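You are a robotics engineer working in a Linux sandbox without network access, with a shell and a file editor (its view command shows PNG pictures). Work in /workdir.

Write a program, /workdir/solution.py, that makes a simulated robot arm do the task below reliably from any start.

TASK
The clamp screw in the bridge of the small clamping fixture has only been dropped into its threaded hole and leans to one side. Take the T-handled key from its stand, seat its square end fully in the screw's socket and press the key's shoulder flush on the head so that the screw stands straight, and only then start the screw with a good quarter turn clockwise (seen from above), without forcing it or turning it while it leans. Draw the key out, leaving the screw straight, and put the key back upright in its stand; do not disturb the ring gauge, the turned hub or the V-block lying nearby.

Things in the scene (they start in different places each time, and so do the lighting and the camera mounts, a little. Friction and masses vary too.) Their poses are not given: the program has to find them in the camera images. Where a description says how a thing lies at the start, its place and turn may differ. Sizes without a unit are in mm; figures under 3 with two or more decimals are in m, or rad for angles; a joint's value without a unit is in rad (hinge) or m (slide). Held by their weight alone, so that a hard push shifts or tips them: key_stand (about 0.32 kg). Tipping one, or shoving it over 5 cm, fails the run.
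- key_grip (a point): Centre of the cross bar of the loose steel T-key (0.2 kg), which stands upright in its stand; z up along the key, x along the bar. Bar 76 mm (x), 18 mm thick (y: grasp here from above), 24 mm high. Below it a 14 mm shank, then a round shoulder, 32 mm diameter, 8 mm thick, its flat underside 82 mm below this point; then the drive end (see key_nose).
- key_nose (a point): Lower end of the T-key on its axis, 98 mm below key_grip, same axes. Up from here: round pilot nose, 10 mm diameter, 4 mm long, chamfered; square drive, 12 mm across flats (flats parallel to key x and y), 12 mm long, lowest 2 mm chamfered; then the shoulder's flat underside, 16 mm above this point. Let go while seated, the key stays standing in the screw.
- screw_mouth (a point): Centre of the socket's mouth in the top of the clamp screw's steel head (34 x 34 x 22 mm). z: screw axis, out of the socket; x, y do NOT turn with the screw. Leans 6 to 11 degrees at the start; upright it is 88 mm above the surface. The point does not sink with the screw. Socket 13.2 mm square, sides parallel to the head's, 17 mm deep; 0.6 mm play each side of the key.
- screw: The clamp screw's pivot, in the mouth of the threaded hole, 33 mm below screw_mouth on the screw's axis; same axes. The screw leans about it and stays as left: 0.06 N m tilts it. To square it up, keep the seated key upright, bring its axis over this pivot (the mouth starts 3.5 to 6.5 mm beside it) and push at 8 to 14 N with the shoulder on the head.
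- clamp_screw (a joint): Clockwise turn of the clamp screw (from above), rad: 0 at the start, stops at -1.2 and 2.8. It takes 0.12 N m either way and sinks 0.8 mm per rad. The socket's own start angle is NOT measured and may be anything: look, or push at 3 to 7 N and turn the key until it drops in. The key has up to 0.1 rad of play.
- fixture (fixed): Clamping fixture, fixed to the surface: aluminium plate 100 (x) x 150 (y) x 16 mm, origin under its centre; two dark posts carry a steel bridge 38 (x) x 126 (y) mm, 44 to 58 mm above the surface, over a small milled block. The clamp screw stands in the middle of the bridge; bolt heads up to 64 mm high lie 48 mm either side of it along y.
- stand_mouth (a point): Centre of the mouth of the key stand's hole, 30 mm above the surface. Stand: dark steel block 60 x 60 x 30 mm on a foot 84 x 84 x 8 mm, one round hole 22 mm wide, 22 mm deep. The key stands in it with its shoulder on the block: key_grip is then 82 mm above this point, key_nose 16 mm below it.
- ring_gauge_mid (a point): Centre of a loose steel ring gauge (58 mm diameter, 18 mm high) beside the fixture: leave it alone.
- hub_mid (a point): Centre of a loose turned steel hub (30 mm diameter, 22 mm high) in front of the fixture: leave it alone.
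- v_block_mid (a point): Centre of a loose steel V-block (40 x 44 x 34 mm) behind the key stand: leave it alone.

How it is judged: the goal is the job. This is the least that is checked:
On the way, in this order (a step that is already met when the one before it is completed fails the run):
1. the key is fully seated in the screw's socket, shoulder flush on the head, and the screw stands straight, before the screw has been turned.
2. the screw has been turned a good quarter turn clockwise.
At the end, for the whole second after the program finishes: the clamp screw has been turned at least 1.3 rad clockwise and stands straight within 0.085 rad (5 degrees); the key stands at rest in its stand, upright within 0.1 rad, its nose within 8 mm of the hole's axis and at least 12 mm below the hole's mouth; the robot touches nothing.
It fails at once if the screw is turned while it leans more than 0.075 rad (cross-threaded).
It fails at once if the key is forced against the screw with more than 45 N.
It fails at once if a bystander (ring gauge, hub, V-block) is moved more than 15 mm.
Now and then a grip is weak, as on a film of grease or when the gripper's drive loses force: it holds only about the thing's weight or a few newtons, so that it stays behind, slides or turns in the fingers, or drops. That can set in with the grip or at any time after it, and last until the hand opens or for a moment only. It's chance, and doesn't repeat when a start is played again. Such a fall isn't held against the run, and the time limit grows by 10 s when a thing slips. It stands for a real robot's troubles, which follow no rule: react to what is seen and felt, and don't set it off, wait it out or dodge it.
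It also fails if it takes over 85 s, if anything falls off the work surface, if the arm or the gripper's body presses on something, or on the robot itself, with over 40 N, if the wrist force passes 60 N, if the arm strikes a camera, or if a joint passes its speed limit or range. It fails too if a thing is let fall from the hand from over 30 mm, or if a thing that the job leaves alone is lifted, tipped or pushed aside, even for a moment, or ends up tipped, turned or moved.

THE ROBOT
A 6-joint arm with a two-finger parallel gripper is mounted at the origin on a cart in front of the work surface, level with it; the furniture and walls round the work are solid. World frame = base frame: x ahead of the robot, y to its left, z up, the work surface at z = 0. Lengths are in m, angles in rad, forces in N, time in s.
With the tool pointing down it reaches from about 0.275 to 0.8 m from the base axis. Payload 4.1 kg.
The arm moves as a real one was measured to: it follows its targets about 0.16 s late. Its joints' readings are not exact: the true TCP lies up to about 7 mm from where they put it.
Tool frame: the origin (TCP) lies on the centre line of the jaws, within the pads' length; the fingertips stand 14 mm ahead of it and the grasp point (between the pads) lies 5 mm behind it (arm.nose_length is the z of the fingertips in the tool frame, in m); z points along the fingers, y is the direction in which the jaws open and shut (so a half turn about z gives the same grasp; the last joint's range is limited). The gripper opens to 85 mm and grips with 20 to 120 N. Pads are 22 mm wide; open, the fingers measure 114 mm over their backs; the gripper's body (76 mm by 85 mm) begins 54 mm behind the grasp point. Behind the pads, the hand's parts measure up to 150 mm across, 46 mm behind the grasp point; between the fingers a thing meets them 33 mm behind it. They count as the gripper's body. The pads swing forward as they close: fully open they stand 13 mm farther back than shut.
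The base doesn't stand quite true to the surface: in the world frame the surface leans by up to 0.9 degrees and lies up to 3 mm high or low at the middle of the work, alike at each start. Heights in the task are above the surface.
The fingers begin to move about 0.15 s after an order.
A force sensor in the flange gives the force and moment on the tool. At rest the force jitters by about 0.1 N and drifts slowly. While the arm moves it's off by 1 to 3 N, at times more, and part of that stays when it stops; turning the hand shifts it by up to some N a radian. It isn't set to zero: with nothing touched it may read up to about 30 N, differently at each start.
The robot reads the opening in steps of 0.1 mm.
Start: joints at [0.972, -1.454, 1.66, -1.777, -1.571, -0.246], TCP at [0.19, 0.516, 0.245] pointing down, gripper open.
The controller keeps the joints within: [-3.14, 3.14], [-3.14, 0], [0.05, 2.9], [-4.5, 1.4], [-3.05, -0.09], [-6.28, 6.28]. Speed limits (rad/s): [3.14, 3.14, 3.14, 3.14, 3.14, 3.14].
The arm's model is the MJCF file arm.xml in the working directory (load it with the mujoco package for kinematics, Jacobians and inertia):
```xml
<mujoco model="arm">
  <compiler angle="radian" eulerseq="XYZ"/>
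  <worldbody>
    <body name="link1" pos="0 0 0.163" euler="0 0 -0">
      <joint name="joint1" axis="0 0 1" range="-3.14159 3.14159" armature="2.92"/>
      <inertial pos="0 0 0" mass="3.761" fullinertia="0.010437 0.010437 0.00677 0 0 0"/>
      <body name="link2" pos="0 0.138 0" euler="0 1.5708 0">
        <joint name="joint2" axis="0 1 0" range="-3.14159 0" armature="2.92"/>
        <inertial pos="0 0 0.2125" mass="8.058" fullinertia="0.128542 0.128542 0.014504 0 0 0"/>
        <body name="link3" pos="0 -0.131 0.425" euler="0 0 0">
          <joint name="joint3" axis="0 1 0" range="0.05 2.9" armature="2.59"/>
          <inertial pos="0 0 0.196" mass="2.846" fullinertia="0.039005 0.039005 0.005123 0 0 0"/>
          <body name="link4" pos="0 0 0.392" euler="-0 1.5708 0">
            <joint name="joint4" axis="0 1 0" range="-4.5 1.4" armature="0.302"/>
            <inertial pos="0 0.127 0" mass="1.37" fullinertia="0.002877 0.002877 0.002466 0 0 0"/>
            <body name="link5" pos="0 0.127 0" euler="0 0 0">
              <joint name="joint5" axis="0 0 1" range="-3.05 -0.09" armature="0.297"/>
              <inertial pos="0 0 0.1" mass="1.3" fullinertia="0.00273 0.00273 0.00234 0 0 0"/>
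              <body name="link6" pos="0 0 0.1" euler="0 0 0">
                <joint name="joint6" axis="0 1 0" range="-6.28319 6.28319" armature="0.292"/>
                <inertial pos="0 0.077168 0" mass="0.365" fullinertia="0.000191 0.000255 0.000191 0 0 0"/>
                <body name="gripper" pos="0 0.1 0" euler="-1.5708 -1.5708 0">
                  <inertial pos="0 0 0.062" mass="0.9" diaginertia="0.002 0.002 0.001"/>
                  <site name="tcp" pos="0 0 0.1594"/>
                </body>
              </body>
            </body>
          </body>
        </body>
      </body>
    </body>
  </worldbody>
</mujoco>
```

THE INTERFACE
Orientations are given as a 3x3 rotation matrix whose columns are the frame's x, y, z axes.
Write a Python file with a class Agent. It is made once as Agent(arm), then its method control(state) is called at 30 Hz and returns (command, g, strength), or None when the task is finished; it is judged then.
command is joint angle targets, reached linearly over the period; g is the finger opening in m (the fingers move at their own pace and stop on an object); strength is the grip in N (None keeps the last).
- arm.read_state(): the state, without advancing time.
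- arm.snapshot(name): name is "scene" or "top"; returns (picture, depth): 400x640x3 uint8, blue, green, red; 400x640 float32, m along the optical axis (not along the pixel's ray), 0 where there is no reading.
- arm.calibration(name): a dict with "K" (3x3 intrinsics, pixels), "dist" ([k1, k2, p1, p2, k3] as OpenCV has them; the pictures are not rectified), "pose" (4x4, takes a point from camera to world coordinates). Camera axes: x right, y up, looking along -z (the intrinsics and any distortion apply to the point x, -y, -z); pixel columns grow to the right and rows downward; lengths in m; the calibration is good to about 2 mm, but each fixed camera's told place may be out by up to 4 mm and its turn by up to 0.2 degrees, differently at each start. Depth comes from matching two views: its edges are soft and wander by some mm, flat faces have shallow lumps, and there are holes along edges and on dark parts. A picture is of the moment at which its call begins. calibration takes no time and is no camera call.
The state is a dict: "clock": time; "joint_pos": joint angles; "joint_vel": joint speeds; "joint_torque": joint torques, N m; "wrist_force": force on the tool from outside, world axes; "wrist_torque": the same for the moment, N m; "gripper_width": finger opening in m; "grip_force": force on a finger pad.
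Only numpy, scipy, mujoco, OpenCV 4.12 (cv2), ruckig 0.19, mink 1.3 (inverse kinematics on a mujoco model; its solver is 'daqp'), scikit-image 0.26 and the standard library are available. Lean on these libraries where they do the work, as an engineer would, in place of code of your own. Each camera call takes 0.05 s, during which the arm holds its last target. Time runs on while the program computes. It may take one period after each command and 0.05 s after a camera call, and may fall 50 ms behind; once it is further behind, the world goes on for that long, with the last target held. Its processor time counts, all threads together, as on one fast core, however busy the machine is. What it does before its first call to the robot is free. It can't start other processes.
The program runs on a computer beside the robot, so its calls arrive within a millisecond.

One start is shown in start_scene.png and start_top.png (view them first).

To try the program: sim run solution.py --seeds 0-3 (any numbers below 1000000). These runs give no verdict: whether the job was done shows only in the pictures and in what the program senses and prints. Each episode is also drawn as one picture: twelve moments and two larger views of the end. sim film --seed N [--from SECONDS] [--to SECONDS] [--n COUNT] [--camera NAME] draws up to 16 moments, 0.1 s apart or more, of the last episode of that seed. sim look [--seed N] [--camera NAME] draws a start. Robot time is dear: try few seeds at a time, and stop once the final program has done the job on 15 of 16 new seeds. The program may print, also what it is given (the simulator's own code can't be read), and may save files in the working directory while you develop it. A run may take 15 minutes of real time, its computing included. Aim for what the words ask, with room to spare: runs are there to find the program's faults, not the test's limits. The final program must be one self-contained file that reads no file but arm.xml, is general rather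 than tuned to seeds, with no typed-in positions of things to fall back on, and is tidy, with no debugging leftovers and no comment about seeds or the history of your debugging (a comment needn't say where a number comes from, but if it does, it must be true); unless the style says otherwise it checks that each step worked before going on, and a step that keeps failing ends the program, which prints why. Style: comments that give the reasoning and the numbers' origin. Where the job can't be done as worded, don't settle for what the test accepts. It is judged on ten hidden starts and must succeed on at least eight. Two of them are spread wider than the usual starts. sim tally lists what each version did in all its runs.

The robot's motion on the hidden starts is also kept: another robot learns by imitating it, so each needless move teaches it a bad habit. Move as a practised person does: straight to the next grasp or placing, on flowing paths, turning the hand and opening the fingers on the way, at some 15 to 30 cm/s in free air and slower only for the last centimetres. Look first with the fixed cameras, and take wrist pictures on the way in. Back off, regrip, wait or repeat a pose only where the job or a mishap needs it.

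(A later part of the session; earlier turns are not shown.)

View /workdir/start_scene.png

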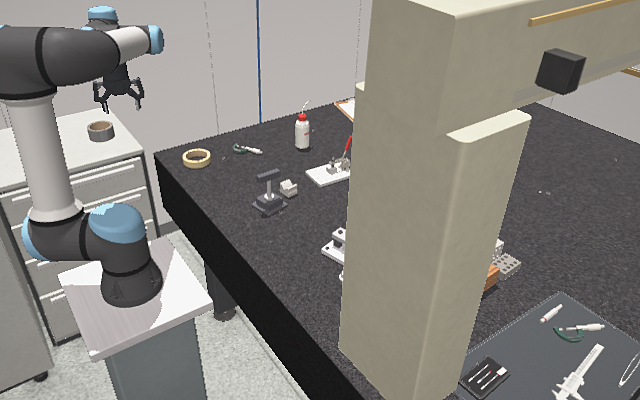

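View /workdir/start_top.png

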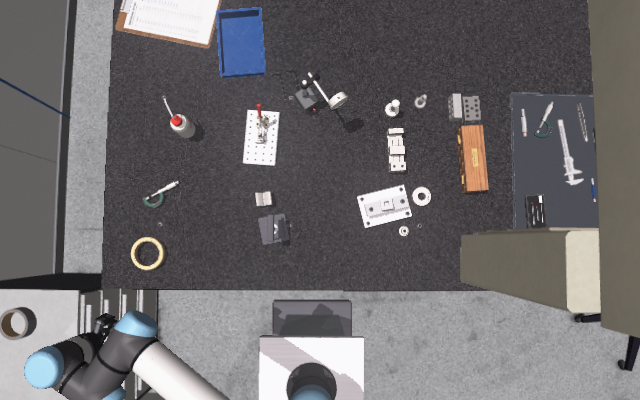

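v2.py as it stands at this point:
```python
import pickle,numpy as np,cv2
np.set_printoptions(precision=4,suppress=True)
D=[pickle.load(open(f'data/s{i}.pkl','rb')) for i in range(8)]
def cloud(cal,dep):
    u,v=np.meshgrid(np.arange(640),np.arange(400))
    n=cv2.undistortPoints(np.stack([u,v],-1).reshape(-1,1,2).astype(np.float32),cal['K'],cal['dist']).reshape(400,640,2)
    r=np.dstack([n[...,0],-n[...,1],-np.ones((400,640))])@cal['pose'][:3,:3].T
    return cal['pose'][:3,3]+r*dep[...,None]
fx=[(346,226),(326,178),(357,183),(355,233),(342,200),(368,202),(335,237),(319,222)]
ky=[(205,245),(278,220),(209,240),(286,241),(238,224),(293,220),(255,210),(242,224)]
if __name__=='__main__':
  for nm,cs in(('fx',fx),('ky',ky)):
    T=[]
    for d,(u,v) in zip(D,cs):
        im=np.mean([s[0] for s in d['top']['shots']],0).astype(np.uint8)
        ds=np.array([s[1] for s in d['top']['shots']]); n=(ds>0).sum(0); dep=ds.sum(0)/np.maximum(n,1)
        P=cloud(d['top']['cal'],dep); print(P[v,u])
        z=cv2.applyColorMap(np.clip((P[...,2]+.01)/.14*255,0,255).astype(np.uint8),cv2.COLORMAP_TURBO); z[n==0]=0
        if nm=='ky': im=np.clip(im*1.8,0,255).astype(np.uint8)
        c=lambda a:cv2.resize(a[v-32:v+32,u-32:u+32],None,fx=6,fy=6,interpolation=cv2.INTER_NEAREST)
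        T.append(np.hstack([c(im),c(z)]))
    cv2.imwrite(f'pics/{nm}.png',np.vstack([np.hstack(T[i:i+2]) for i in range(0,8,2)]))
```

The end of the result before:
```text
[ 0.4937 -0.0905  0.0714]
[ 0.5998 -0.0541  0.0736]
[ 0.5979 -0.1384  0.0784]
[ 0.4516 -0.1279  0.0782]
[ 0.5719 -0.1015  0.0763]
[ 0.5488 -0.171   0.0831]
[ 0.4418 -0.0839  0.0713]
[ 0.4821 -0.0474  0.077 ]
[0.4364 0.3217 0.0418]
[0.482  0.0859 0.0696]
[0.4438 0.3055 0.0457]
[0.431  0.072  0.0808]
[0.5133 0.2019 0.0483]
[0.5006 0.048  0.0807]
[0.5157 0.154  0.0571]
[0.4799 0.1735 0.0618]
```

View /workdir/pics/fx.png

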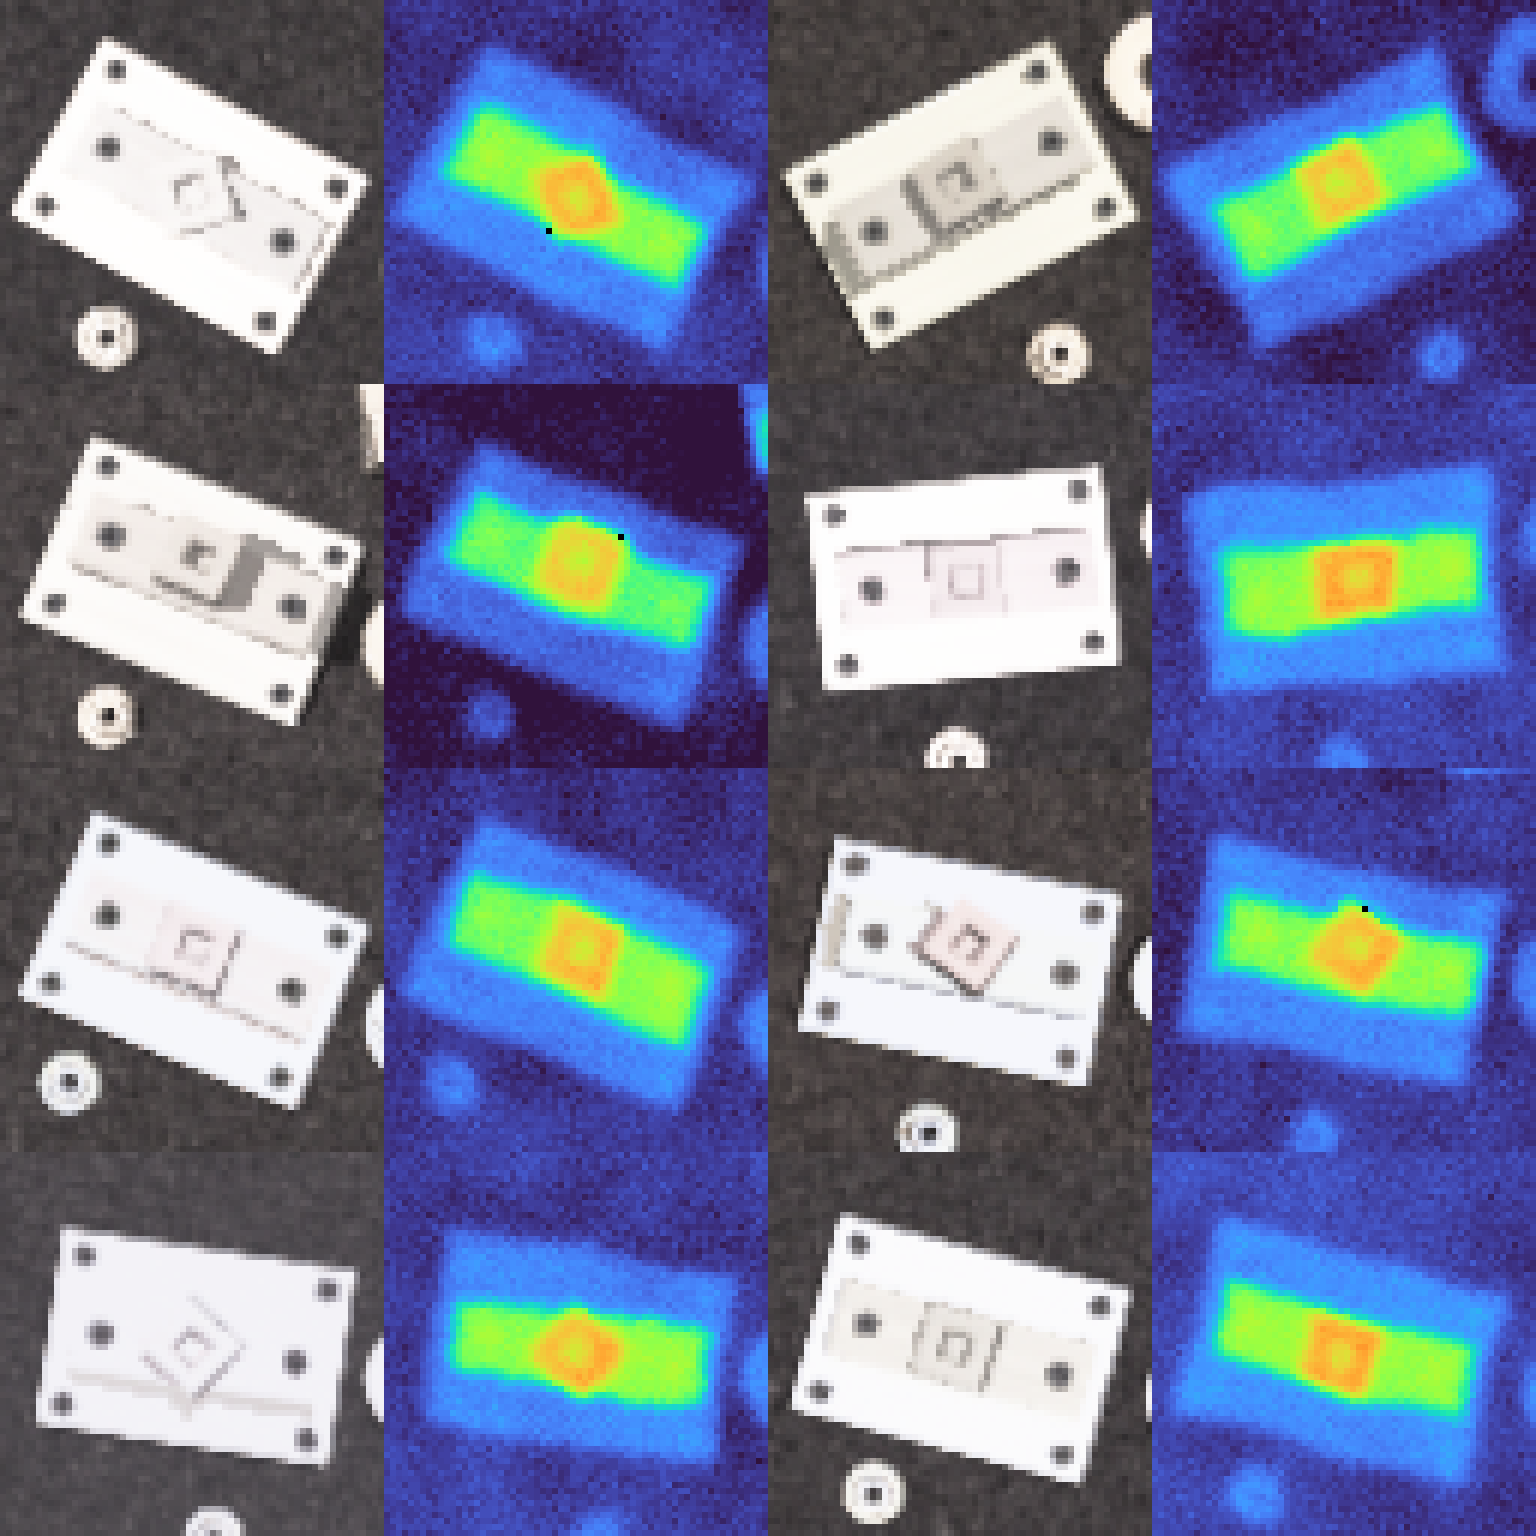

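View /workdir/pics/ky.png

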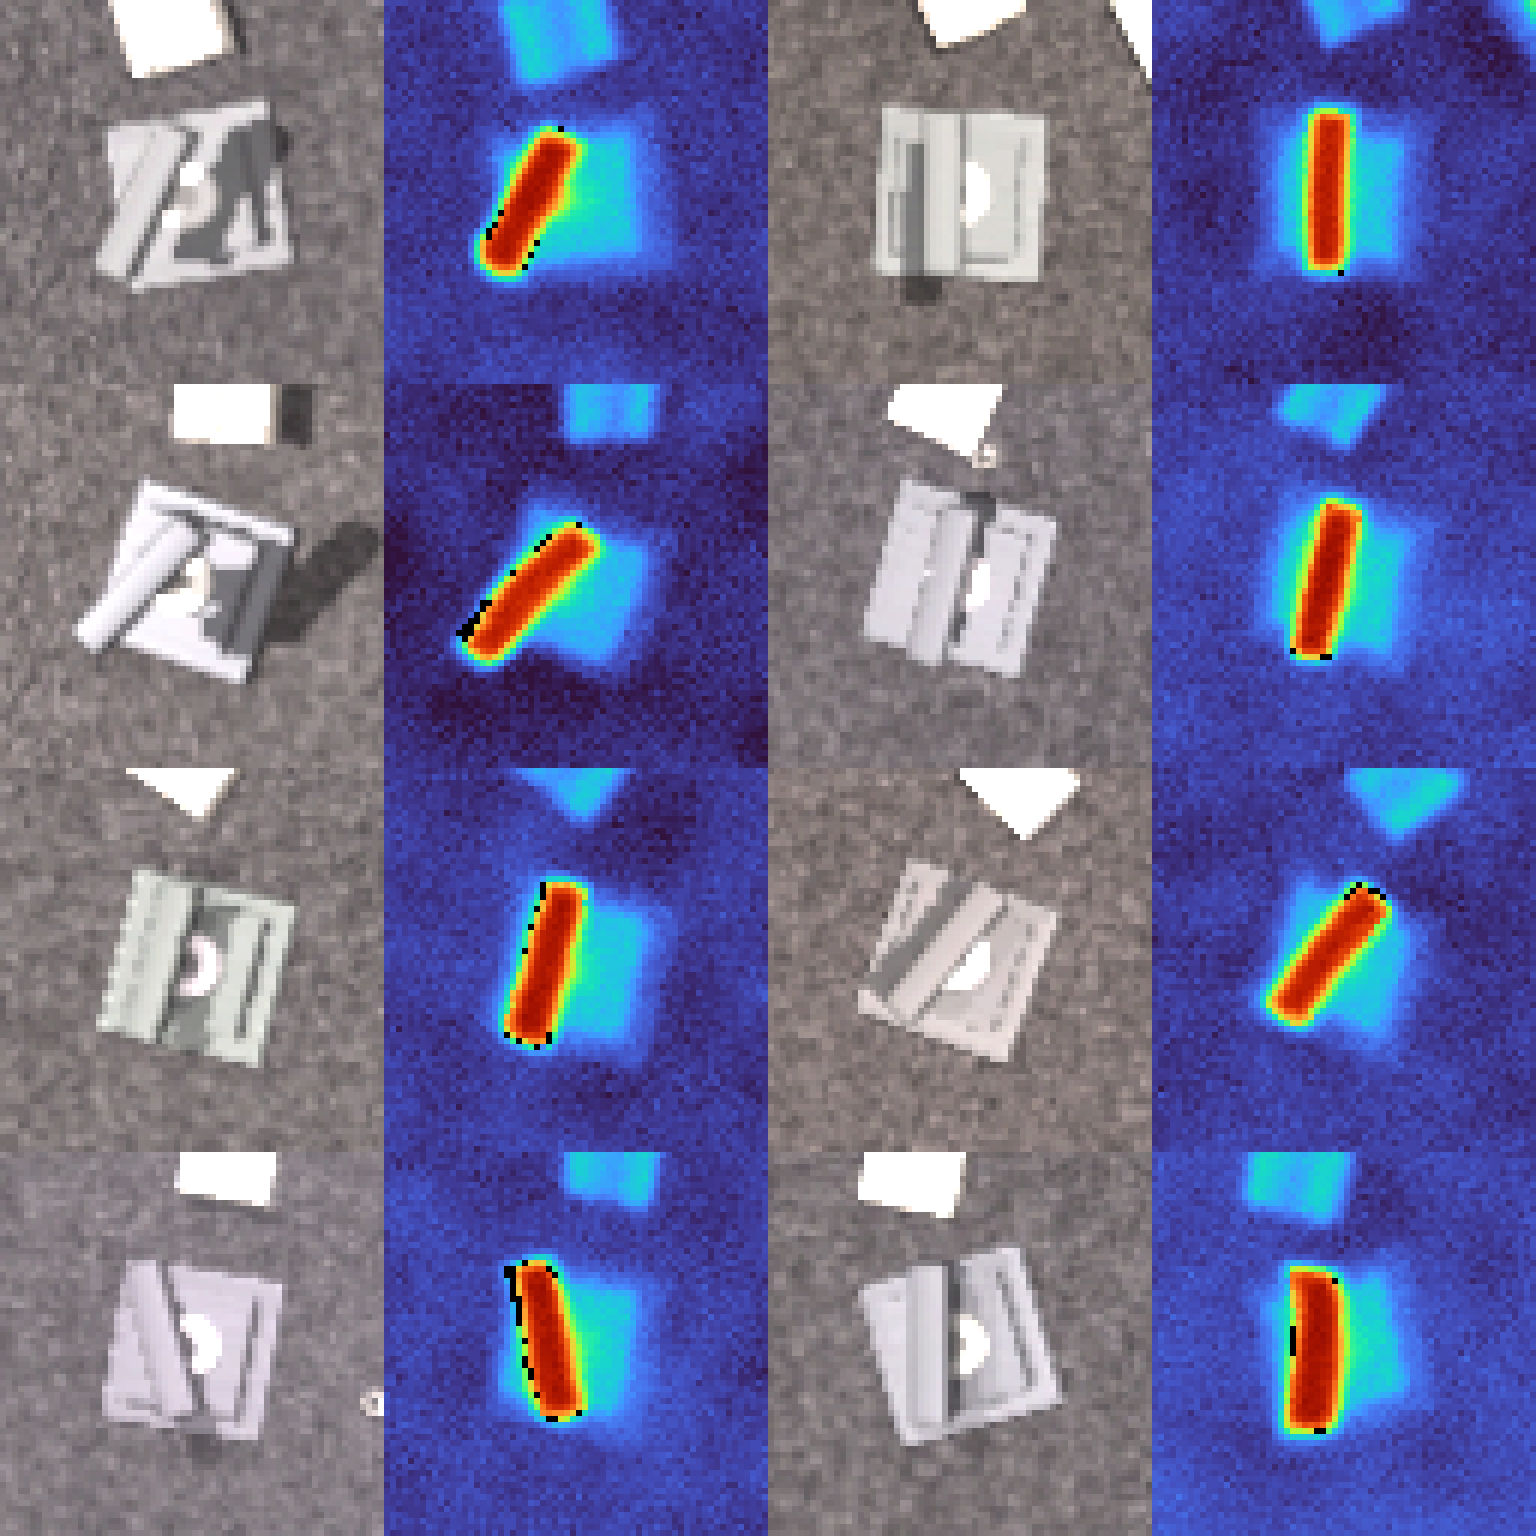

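```bash
cd /workdir; sim look --seed 0 --camera foo; cat > v3.py <<'E'
from v2 import *
T=[]
for i in (0,3,6):
    d=D[i];u,v=fx[i];row=[]
    Z=[cloud(d['top']['cal'],s[1])[...,2] for s in d['top']['shots']]
    for z in Z:
        z=cv2.applyColorMap(np.clip((z+.01)/.11*255,0,255).astype(np.uint8),cv2.COLORMAP_TURBO)
        row.append(cv2.resize(z[v-24:v+24,u-24:u+24],None,fx=6,fy=6,interpolation=cv2.INTER_NEAREST))
    im=np.mean([s[0] for s in d['top']['shots']],0)[v-12:v+12,u-12:u+12]
    im=np.clip((im-150)*2.4,0,255).astype(np.uint8)
    row.append(cv2.resize(im,None,fx=12,fy=12,interpolation=cv2.INTER_NEAREST))
    T.append(np.hstack(row))
row=[]
for i,k in((0,0),(0,1),(2,0)):
    z=cloud(D[i]['top']['cal'],D[i]['top']['shots'][k][1])[...,2]
    z=cv2.medianBlur(z.astype(np.float32),5)
    row.append(cv2.resize(cv2.applyColorMap(np.clip((z+.02)/.04*255,0,255).astype(np.uint8),cv2.COLORMAP_TURBO),(480,300)))
T.append(np.hstack(row))
row=[]
for i,(u,v) in((0,(228,168)),(1,(275,198)),(3,(268,205)),(5,(287,210)),(3,(310,245))):
    im=D[i]['scene']['shots'][0][0][v-24:v+24,u-24:u+24]
    row.append(cv2.resize(im,None,fx=6,fy=6,interpolation=cv2.INTER_NEAREST))
T.append(np.hstack(row))
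cv2.imwrite('pics/a.png',np.vstack(T))
for d in D:
  for c in('top','scene'):
    P=cloud(d[c]['cal'],d[c]['shots'][0][1]).reshape(-1,3)
    P=P[(P[:,0]>.35)&(P[:,0]<.9)&(abs(P[:,1])<.55)&(abs(P[:,2])<.03)]
    m=np.ones(len(P),bool);A=np.c_[P[:,0]-.5,P[:,1],np.ones(len(P))]
    for t in(.015,.01,.008,.008):
        co=np.linalg.lstsq(A[m],P[m,2],rcond=None)[0];m=abs(A@co-P[:,2])<t
    print(c,co,end=' ')
  print()
E
python v3.py
```

View /workdir/pics/a.png

```text
top [-0.0056  0.0037 -0.0028] scene [-0.0041  0.0049 -0.0002] 
top [-0.0054  0.0059 -0.0044] scene [-0.0012  0.0037 -0.0008] 
top [-0.0028  0.0054 -0.0078] scene [-0.0036  0.0074 -0.0002] 
top [-0.0074  0.0005 -0.001 ] scene [-0.001  -0.0018 -0.005 ] 
top [-0.0077  0.003  -0.0023] scene [-0.0025  0.0032 -0.0037] 
top [-0.0056  0.0032 -0.002 ] scene [-0.0046  0.0011 -0.0025] 
top [-0.004   0.0022 -0.0012] scene [-0.0033  0.0017 -0.0022] 
top [-0.0015  0.005   0.0008] scene [-0.0069  0.0023 -0.0048] 
refused: cameras: scene, top
```

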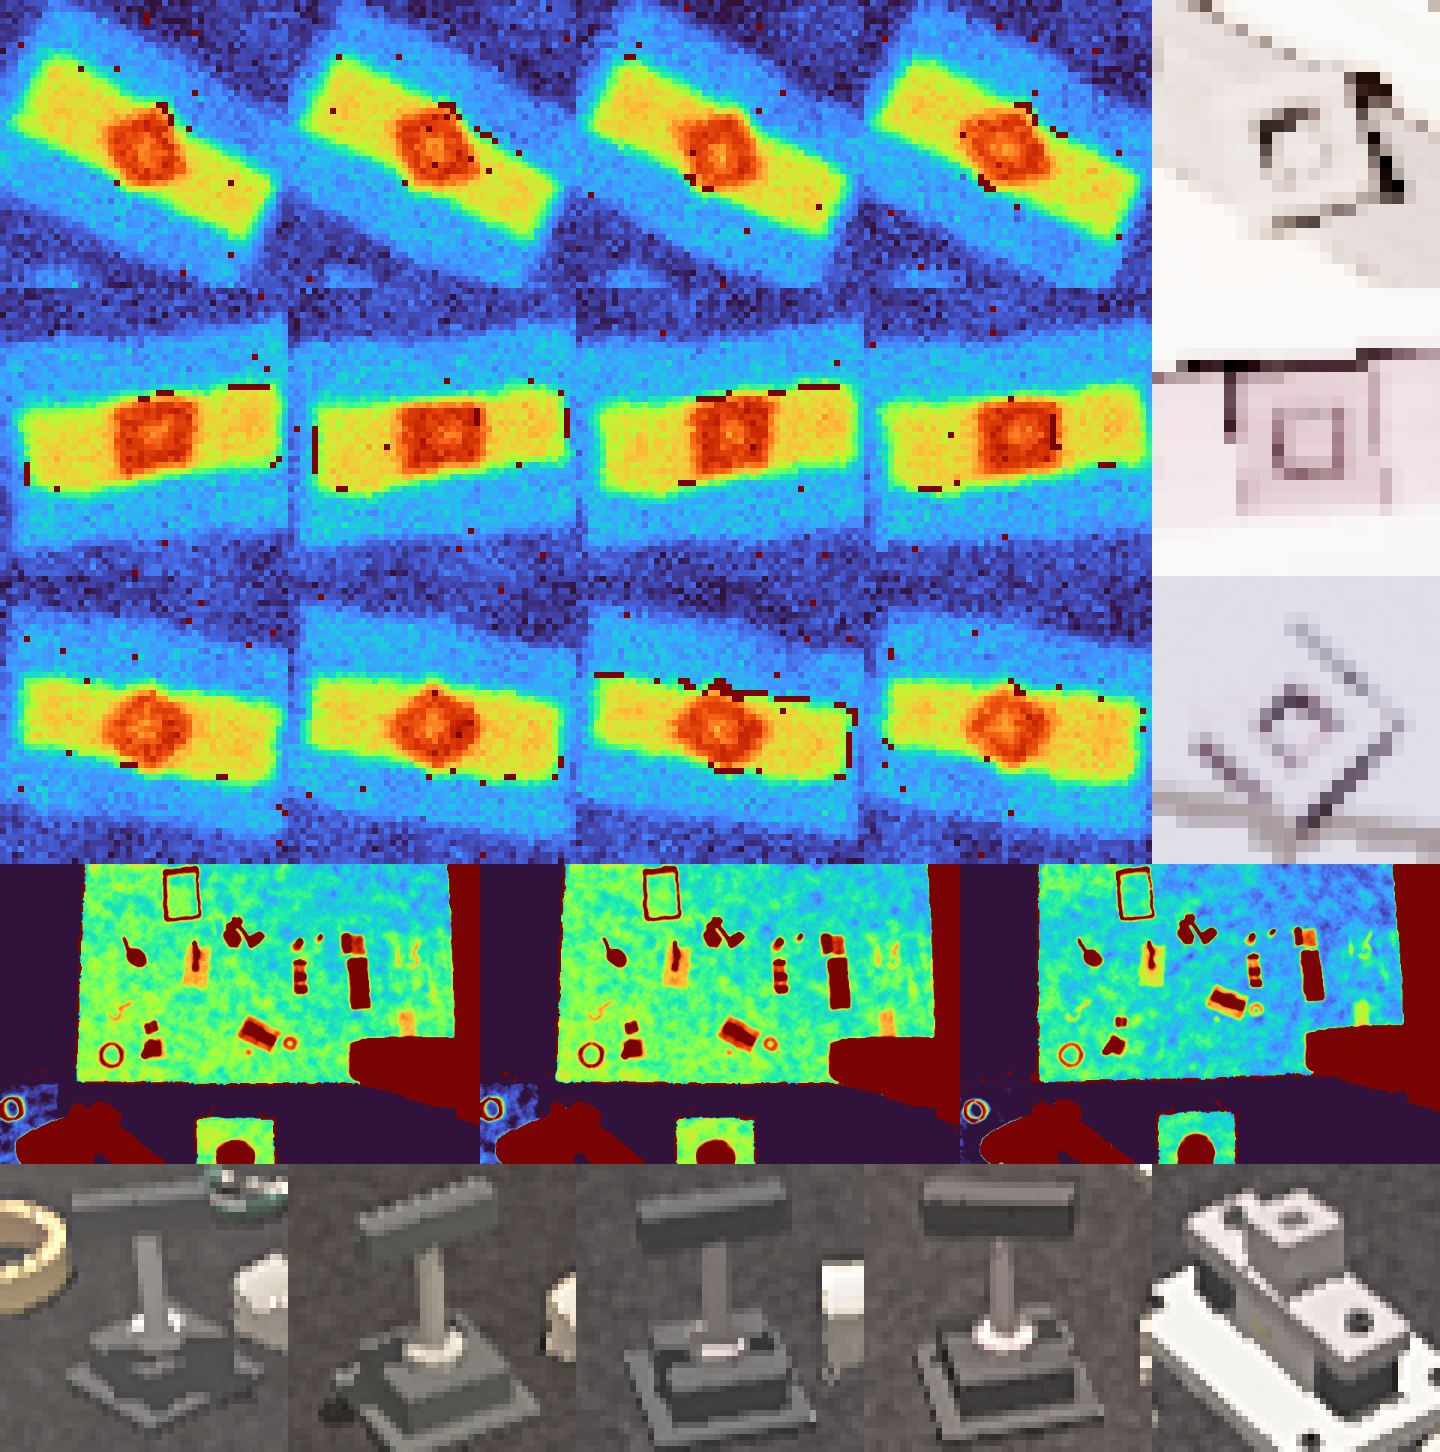

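```bash
cd /workdir; cat > vis.py <<'E'
import cv2
import mujoco
import numpy as np
from scipy import ndimage, optimize, special


class Failure(Exception):
    """A step could not be done; the text says why."""


def rot2(a):
    c, s = np.cos(a), np.sin(a)
    return np.array([[c, -s], [s, c]])


def wrap(a, period):
    return (a + period / 2) % period - period / 2


class View:
    """The mean of a few pictures from one fixed camera, with its geometry."""

    def __init__(self, cal, shots):
        self.K, self.dist = cal["K"], cal["dist"]
        self.R = cal["pose"][:3, :3] * [1, -1, -1]  # OpenCV's camera axes
        self.eye = cal["pose"][:3, 3]
        self.grey = np.mean([cv2.cvtColor(s[0], cv2.COLOR_BGR2GRAY) for s in shots], 0, np.float32)
        depths = np.array([s[1] for s in shots])
        self.depth = depths.sum(0) / np.maximum((depths > 0).sum(0), 1)
        self.depth[self.depth == 0] = np.nan

    def rays(self, u, v):
        uv = np.stack([u, v], -1).astype(np.float64)
        n = cv2.undistortPoints(uv.reshape(-1, 1, 2), self.K, self.dist).reshape(uv.shape)
        return n @ self.R[:, :2].T + self.R[:, 2]

    def project(self, points):
        c = (np.asarray(points) - self.eye) @ self.R
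        n = c[..., :2] / c[..., 2:]
        k1, k2, p1, p2, k3 = self.dist
        x, y = n[..., 0], n[..., 1]
        r2 = x * x + y * y
        radial = 1 + r2 * (k1 + r2 * (k2 + r2 * k3))
        u = x * radial + 2 * p1 * x * y + p2 * (r2 + 2 * x * x)
        v = y * radial + 2 * p2 * x * y + p1 * (r2 + 2 * y * y)
        return self.K[0, 0] * u + self.K[0, 2], self.K[1, 1] * v + self.K[1, 2]

    def sample(self, image, points):
        u, v = self.project(points)
        return ndimage.map_coordinates(image, [v, u], order=1, mode="nearest")

    def window(self, point, half):
        u0, v0 = (int(round(c)) for c in self.project(point))
        h, w = self.depth.shape
        v, u = np.mgrid[max(v0 - half, 0):min(v0 + half + 1, h), max(u0 - half, 0):min(u0 + half + 1, w)]
        return u, v

    def points(self, u, v):
        return self.eye + self.rays(u, v) * self.depth[v, u][..., None]

    def at_height(self, rays, z):
        return self.eye[:2] + rays[..., :2] * ((z - self.eye[2]) / rays[..., 2:])


def soft_box(xy, centre, yaw, size, blur):
    d = (xy - centre) @ rot2(yaw)
    half = np.asarray(size) / 2
    return (special.ndtr((half - d) / blur) - special.ndtr((-half - d) / blur)).prod(-1)


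def height_map(view):
    v, u = np.indices(view.depth.shape)
    P = view.points(u, v)
    reach = np.hypot(P[..., 0], P[..., 1])
    area = (reach > 0.27) & (reach < 0.85) & (P[..., 0] > 0.25)
    Q = P[area & (np.abs(P[..., 2]) < 0.03)][::5]
    A = np.c_[Q[:, :2], np.ones(len(Q))]
    keep = np.ones(len(Q), bool)
    for tol in (0.015, 0.008, 0.005, 0.005):
        plane = np.linalg.lstsq(A[keep], Q[keep, 2], rcond=None)[0]
        keep = np.abs(A @ plane - Q[:, 2]) < tol
    H = P[..., 2] - P[..., :2] @ plane[:2] - plane[2]
    return H, area, plane


def long_blobs(view, mask, z, length, width):
    labels, _ = ndimage.label(mask)
    for i, box in enumerate(ndimage.find_objects(labels), 1):
        v, u = np.nonzero(labels[box] == i)
        if not 40 < len(u) < 2000:
            continue
        xy = view.at_height(view.rays(u + box[1].start, v + box[0].start), z)
        var, axes = np.linalg.eigh(np.cov(xy.T))
        w, l = np.sqrt(12 * np.abs(var))
        if abs(l - length) < 0.3 * length and abs(w - width) < 0.015:
            yield xy.mean(0), np.arctan2(axes[1, 1], axes[0, 1])


def fit_stack(view, H, centre, half, layers, x0):
    u, v = view.window(centre, half)
    h = H[v, u]
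    seen = np.isfinite(h)
    rays, h = view.rays(u[seen], v[seen]), h[seen]
    hits = [view.at_height(rays, layer[0]) for layer in layers(x0)]

    def residual(x):
        model = np.zeros(len(h))
        for xy, (z, c, yaw, size) in zip(hits, layers(x)):
            model += soft_box(xy, c, yaw, np.add(size, x[-2]), 0.0025) * (z - model)
        return model + x[-1] - h

    fit = optimize.least_squares(residual, np.r_[x0, 0.003, 0], loss="soft_l1", f_scale=0.005,
                                 x_scale="jac", max_nfev=15, ftol=1e-4)
    return fit.x, np.mean(np.abs(fit.fun))


def find_key(view, H, area):
    def layers(x):
        return [(0.008, x[:2], x[3], (0.084, 0.084)), (0.030, x[:2], x[3], (0.060, 0.060)),
                (0.124, x[:2], x[2], (0.076, 0.018))]
    fits = []
    for c, yaw in long_blobs(view, area & (H > 0.085) & (H < 0.15), 0.12, 0.080, 0.020):
        for a in (0, .78):
            fits.append(fit_stack(view, H, [*c, 0.08], 22, layers, [*c, yaw, a]))
    return sorted(fits, key=lambda f: f[1])


def find_fixture(view, H, area):
    def layers(x):
        return [(0.016, x[:2], x[2], (0.150, 0.100)), (0.058, x[:2], x[2], (0.126, 0.038)),
                (0.086, x[3:5], x[5], (0.034, 0.034))]
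    fits = []
    for c, yaw in long_blobs(view, area & (H > 0.04) & (H < 0.11), 0.058, 0.128, 0.041):
        for a in (0, .78):
            fits.append(fit_stack(view, H, [*c, 0.058], 24, layers, [*c, yaw, *c, yaw + a]))
    return sorted(fits, key=lambda f: f[1])
E
cat > v4.py <<'E'
from vis import *
import pickle,time
np.set_printoptions(precision=4,suppress=True,linewidth=150)
T=[]
for i in range(8):
    d=pickle.load(open(f'data/s{i}.pkl','rb'))
    t=time.process_time()
    V=View(**d['top']);H,area,pl=height_map(V)
    k=find_key(V,H,area);f=find_fixture(V,H,area)
    print(i,time.process_time()-t)
    for x in k+f: print('  ',x[0],round(x[1],4))
    x=f[0][0]
    g=np.stack(np.meshgrid(np.linspace(-1,1,360),np.linspace(1,-1,360)),-1)
    def ortho(c,yaw,z,s,lo,hi,boxes):
        P=np.dstack([c+(g*s)@rot2(yaw).T,np.full(g.shape[:2],z)])
        im=cv2.cvtColor(np.clip((V.sample(V.grey,P)-lo)/(hi-lo)*255,0,255).astype(np.uint8),cv2.COLOR_GRAY2BGR)
        for a,b in boxes: cv2.rectangle(im,(int(180-a/s*90),int(180-b/s*90)),(int(180+a/s*90),int(180+b/s*90)),(0,0,255))
        return im
    y=k[0][0]
    T.append(np.vstack([ortho(x[:2],x[2],.016,.09,0,255,[(.15,.1)]),ortho(x[3:5],x[5],.087,.03,130,255,[(.034,.034),(.0132,.0132)])]))
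    T[-1]=np.vstack([T[-1],ortho(y[:2],y[3],.008,.07,30,160,[(.084,.084)])])
cv2.imwrite('pics/a.png',cv2.resize(np.vstack([np.hstack(T[:4]),np.hstack(T[4:])]),None,fx=.75,fy=.75,interpolation=cv2.INTER_AREA))
E
OMP_NUM_THREADS=1 python v4.py
```

View /workdir/pics/a.png

```text
0 0.36618937000000007
   [ 0.4344  0.3265  2.669   0.1479  0.0014 -0.0006] 0.0041
   [ 0.4344  0.3265  2.6694  0.1489  0.0014 -0.0006] 0.0041
   [ 0.4924 -0.0902  1.0807  0.4929 -0.0881  0.3942 -0.0013  0.0008] 0.0026
   [ 0.4924 -0.0902  1.0807  0.4929 -0.0881  1.9622 -0.0013  0.0008] 0.0026
   [ 0.3914 -0.56    3.0921  0.416  -0.5681  7.367   0.1565  0.0405] 0.0514
   [  0.392   -0.5625   3.0871   0.3999  -0.5724 -13.284    0.1643   0.0368] 0.0515
1 0.38328490000000004
   [ 0.4838  0.0907  3.0919 -0.103  -0.0007  0.0004] 0.0025
   [ 0.4838  0.0907  3.0917  1.464  -0.0007  0.0004] 0.0025
   [ 0.6041 -0.0532  1.9991  0.6055 -0.0501  2.0365 -0.0005 -0.0004] 0.0025
   [ 0.6041 -0.0532  1.9992  0.6055 -0.0501  2.0363 -0.0005 -0.0004] 0.0025
   [  0.3658  -0.5768   3.1202   0.3322  -0.5747 -70.7124   0.2168   0.0319] 0.0499
   [ 0.3715 -0.5655  3.1138  0.4064 -0.7909  5.3597  0.1843  0.0469] 0.0611
2 0.2428879100000001
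   [ 0.4389  0.3117  2.3644 -0.3399  0.0026 -0.0005] 0.003
   [ 0.4389  0.3117  2.3645  1.2281  0.0026 -0.0005] 0.003
   [ 0.6021 -0.141   1.1751  0.6061 -0.14    1.1829  0.0015 -0.    ] 0.0029
   [ 0.6022 -0.1411  1.1758  0.6055 -0.139   1.4169  0.0014  0.    ] 0.003
3 0.3472991700000001
   [0.431  0.0788 2.9079 1.3194 0.0003 0.0007] 0.0027
   [ 0.431   0.0788  2.908  -0.2501  0.0003  0.0007] 0.0027
   [ 0.4499 -0.1326  1.6713  0.4513 -0.1304  1.7024  0.0009  0.0004] 0.0027
   [ 0.4499 -0.1326  1.6717  0.4514 -0.1308  3.2244  0.001   0.0004] 0.0027
   [ 0.4046 -0.6114  3.0898  0.353  -0.5714 20.4353  0.1924  0.0361] 0.0492
   [ 0.3819 -0.6564  3.1084  0.464  -0.9357 11.3904  0.34    0.0503] 0.0632
4 0.3612791689999999
   [ 0.5115  0.205   2.8556 -0.2538  0.0015 -0.0004] 0.0029
   [ 0.5115  0.205   2.8557  1.3147  0.0015 -0.0004] 0.0029
   [ 0.5759 -0.103   1.1281  0.5778 -0.103   2.6907  0.0012  0.0002] 0.0029
   [ 0.5759 -0.103   1.1279  0.5779 -0.1029  1.1238  0.0012  0.0002] 0.0029
   [  0.4187  -0.646    3.2289   0.4681  -0.6199 -58.1505   0.2979   0.0388] 0.0476
   [ 0.3761 -0.6442  3.1073  0.3099 -0.6485 10.9104  0.3331  0.0508] 0.0512
5 0.3255080099999996
   [ 0.5038  0.0541  2.4783 -0.3369  0.0005 -0.0004] 0.0032
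   [ 0.5038  0.0541  2.4781  1.2329  0.0005 -0.0004] 0.0032
   [ 0.5535 -0.1748  1.3389  0.5553 -0.1757  2.4654  0.0003  0.0007] 0.0023
   [ 0.5535 -0.1748  1.3389  0.5554 -0.1757  0.8958  0.0003  0.0007] 0.0023
   [ 0.3795 -0.5869  3.0682  0.3597 -0.5501 -7.8161  0.1699  0.0282] 0.0454
   [ 0.4083 -0.7     3.111   0.423  -0.9919  7.0829  0.4443  0.0438] 0.0586
6 0.23814997000000027
   [ 0.5166  0.1598 -2.9268 -0.0919  0.0011  0.0006] 0.0029
   [ 0.5166  0.1598 -2.9264  1.4539  0.0011  0.0006] 0.0029
   [ 0.4395 -0.085   1.445   0.4391 -0.0841  2.4482 -0.001  -0.0005] 0.0026
   [ 0.4395 -0.085   1.4451  0.4391 -0.0841  0.8773 -0.001  -0.0005] 0.0026
7 0.3668364999999998
   [ 0.4784  0.18    3.0893  0.1644  0.0021 -0.0019] 0.0039
   [ 0.4784  0.18    3.0893  0.1539  0.0021 -0.0019] 0.0039
   [ 0.4802 -0.0468  1.2931  0.4769 -0.044   1.2229 -0.002  -0.0001] 0.0024
   [ 0.4802 -0.0468  1.2931  0.4769 -0.044   2.794  -0.002  -0.0001] 0.0024
   [ 0.4362 -0.7834  3.5108  0.5997 -0.7787  3.0343  0.5651  0.0383] 0.0466
   [ 0.3973 -0.526   3.1072  0.3941 -0.5266 10.9652  0.1078  0.0288] 0.0467
```

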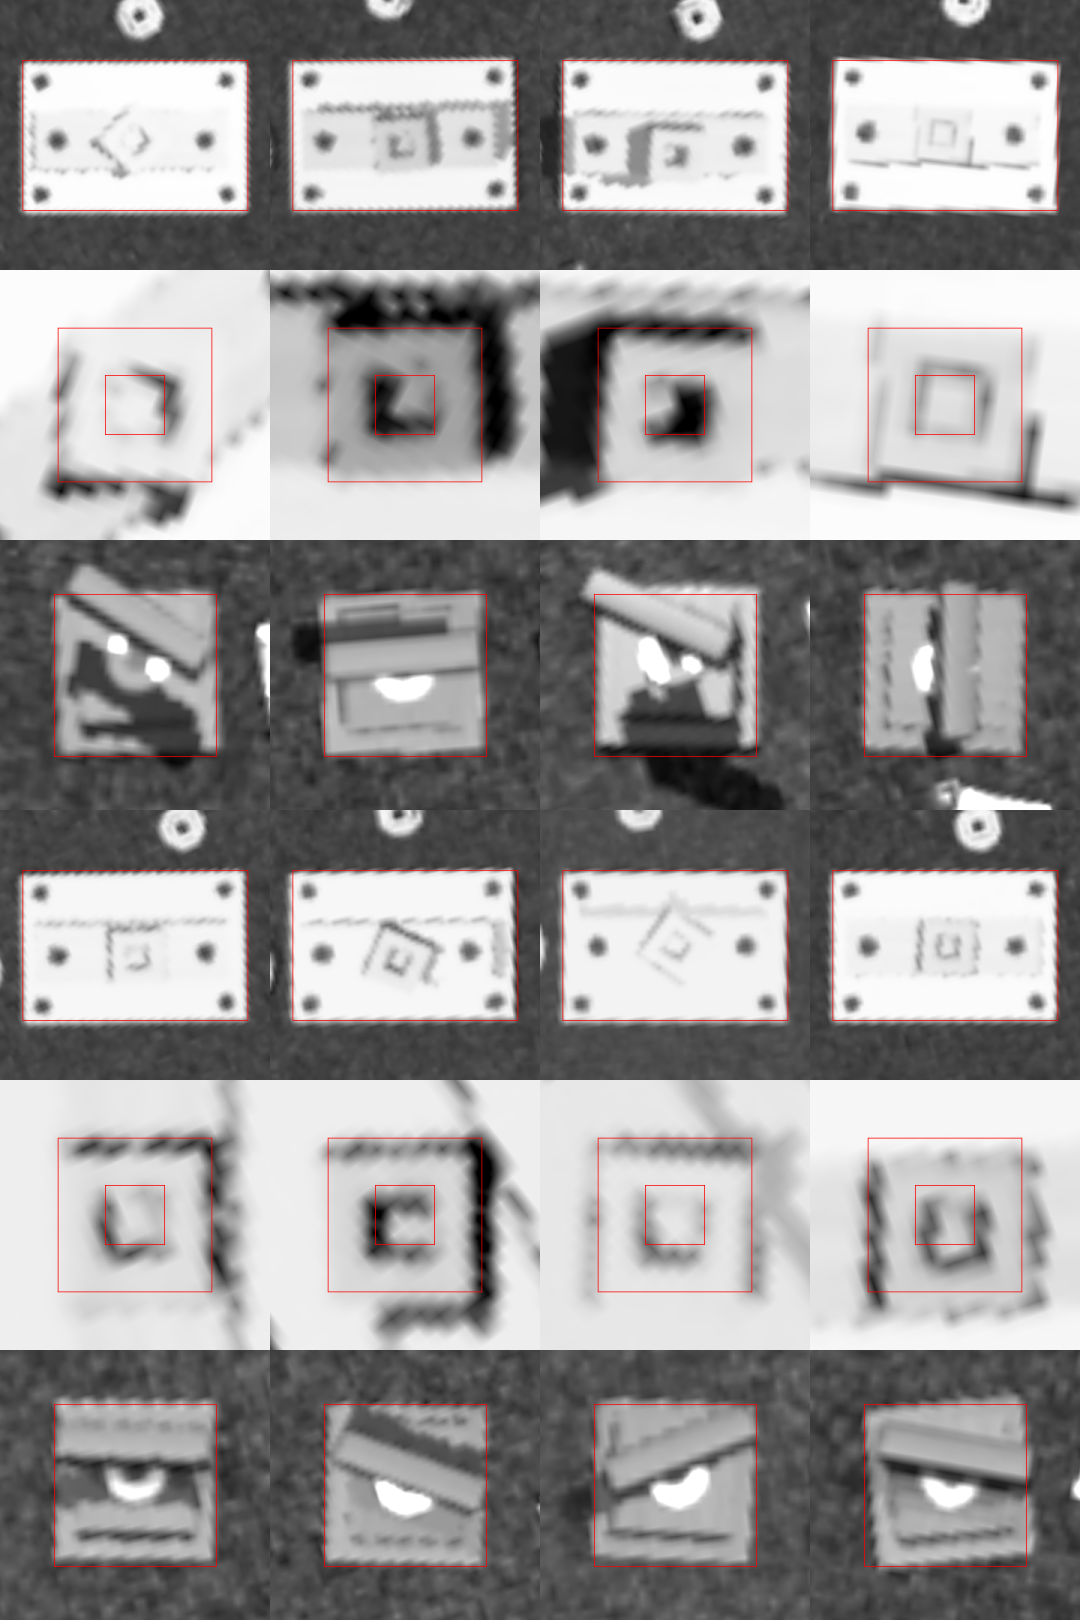

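```bash
cd /workdir; cat >> vis.py <<'E'


def fit_outline(view, x0, z, size):
    s = np.linspace(-0.45, 0.45, 50)
    one = np.full_like(s, 0.5)
    edge = np.vstack([np.c_[s, one], np.c_[s, -one], np.c_[one, s], np.c_[-one, s]]) * size
    out = np.repeat([[0, 1], [0, -1], [1, 0], [-1, 0]], len(s), 0)
    steps = np.array([-3, -2, -1, 1, 2, 3])
    weights = steps * np.exp(-steps ** 2 / 4.5)
    local = edge + 0.001 * steps[:, None, None] * out

    def cost(x):
        xy = x[:2] + local @ rot2(x[2]).T
        return weights @ view.sample(view.grey, np.insert(xy, 2, z, -1)).mean(1)

    simplex = np.vstack([x0, x0 + np.diag([0.001, 0.001, 0.02])])
    return optimize.minimize(cost, x0, method="Nelder-Mead",
                             options=dict(initial_simplex=simplex, xatol=1e-4, fatol=0.01)).x


def fit_head(view, x0, z, pivot):
    u, v = view.window([*x0[:2], z], 10)
    xy = view.at_height(view.rays(u, v), z).reshape(-1, 2) - x0[:2]
    grey = view.grey[v, u].ravel()
    r = np.hypot(*xy.T)
    xy, grey, r = xy[r < 0.029], grey[r < 0.029], r[r < 0.029]
    ring = grey[(r > 0.009) & (r < 0.016)]
    top = ring[np.argmax((np.abs(ring - ring[:, None]) < 2).sum(0))]
    odd = 1 - np.exp(-((grey - top) / 6) ** 2)
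    g = np.arange(-0.005, 0.0051, 0.0005)
    shifts = np.stack(np.meshgrid(g, g), -1).reshape(-1, 2)
    yaws = x0[2] + np.radians(np.arange(-45, 45, 2))
    score = []
    for a in yaws:
        p, s = xy @ rot2(a), shifts @ rot2(a)
        m = np.maximum(np.abs(p[:, 0] - s[:, :1]), np.abs(p[:, 1] - s[:, 1:]))
        chance = np.interp(m * 1000, [4, 6, 7.5, 10, 14, 16.5, 18, 20], [.55, .85, .85, .05, .05, .8, .8, .55])
        score.append(np.log(1 - odd + chance * (2 * odd - 1)).sum(1))
    score = np.array(score)
    score -= 0.5 * ((yaws - x0[2]) / 0.2)[:, None] ** 2
    w = np.exp((score - score.max()) / 2)
    w /= w.sum()
    return x0[:2] + w.sum(0) @ shifts, w.sum(1) @ yaws
E
python - <<'E'
s=open('v4.py').read()
s=s.replace("    for x in k+f: print('  ',x[0],round(x[1],4))\n    x=f[0][0]\n","""    x=f[0][0];y=k[0][0];t=time.process_time()
    n=fit_outline(V,x[:3],.016,(.15,.1));print('  plate',n-x[:3]);x[:3]=n
    n=fit_outline(V,y[[0,1,3]],.008,(.084,.084));print('  foot',n-y[[0,1,3]]);y[[0,1,3]]=n
    c,a=fit_head(V,x[3:6],.087,x[:2]);print('  head',c-x[3:5],a-x[5],'lean',c-x[:2],np.hypot(*(c-x[:2])),time.process_time()-t);x[3:5]=c;x[5]=a
""")
open('v4.py','w').write(s)
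E
OMP_NUM_THREADS=1 python v4.py
```

View /workdir/pics/a.png

```text
0 0.33307075
  plate [ 0.0014 -0.0008  0.0055]
  foot [0.0007 0.0017 0.0185]
  head [0.0021 0.0011] -0.07608307609662479 lean [0.0012 0.0039] 0.004109780179059945 0.07643025000000003
1 0.35604581999999996
  plate [ 0.0007 -0.0014  0.017 ]
  foot [-0.0013  0.001   0.0303]
  head [ 0.0006 -0.0008] 0.04971412430610833 lean [0.0013 0.0037] 0.003917167764754443 0.07478690999999982
2 0.22889961000000003
  plate [ 0.001  -0.0007 -0.0133]
  foot [ 0.003   0.0041 -0.0145]
  head [0.0028 0.0002] -0.06618682919677599 lean [0.0059 0.002 ] 0.006208993445709316 0.07561386999999997
3 0.3409660200000002
  plate [ 0.0004  0.     -0.0182]
  foot [-0.0022 -0.0001 -0.017 ]
  head [-0.0007  0.0015] -0.056546189377670864 lean [0.0003 0.0037] 0.0037059451263738922 0.07601838000000005
4 0.35037331999999966
  plate [ 0.0012 -0.0016  0.0196]
  foot [ 0.0007  0.0026 -0.0129]
  head [0.0022 0.0019] 0.04904470516890802 lean [0.0029 0.0036] 0.004628301286582035 0.07580298999999968
5 0.29442973000000006
  plate [ 0.0003 -0.0022  0.0145]
  foot [ 0.0008  0.0001 -0.0299]
  head [0.0033 0.0013] 0.04281808127862652 lean [0.0049 0.0026] 0.005543534106840698 0.07904014899999989
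6 0.2243186399999999
  plate [ 0.0012 -0.0007  0.0021]
  foot [-0.0003  0.0023 -0.0429]
  head [0.0033 0.0026] -0.024008012045401372 lean [0.0016 0.0042] 0.004521709634089203 0.07305579000000018
7 0.33354731000000015
  plate [ 0.0007 -0.0011  0.0051]
  foot [0.0026 0.0022 0.0989]
  head [ 0.0049 -0.0001] -0.0006537543281690539 lean [0.001  0.0038] 0.003924731070870915 0.07971741000000021
```

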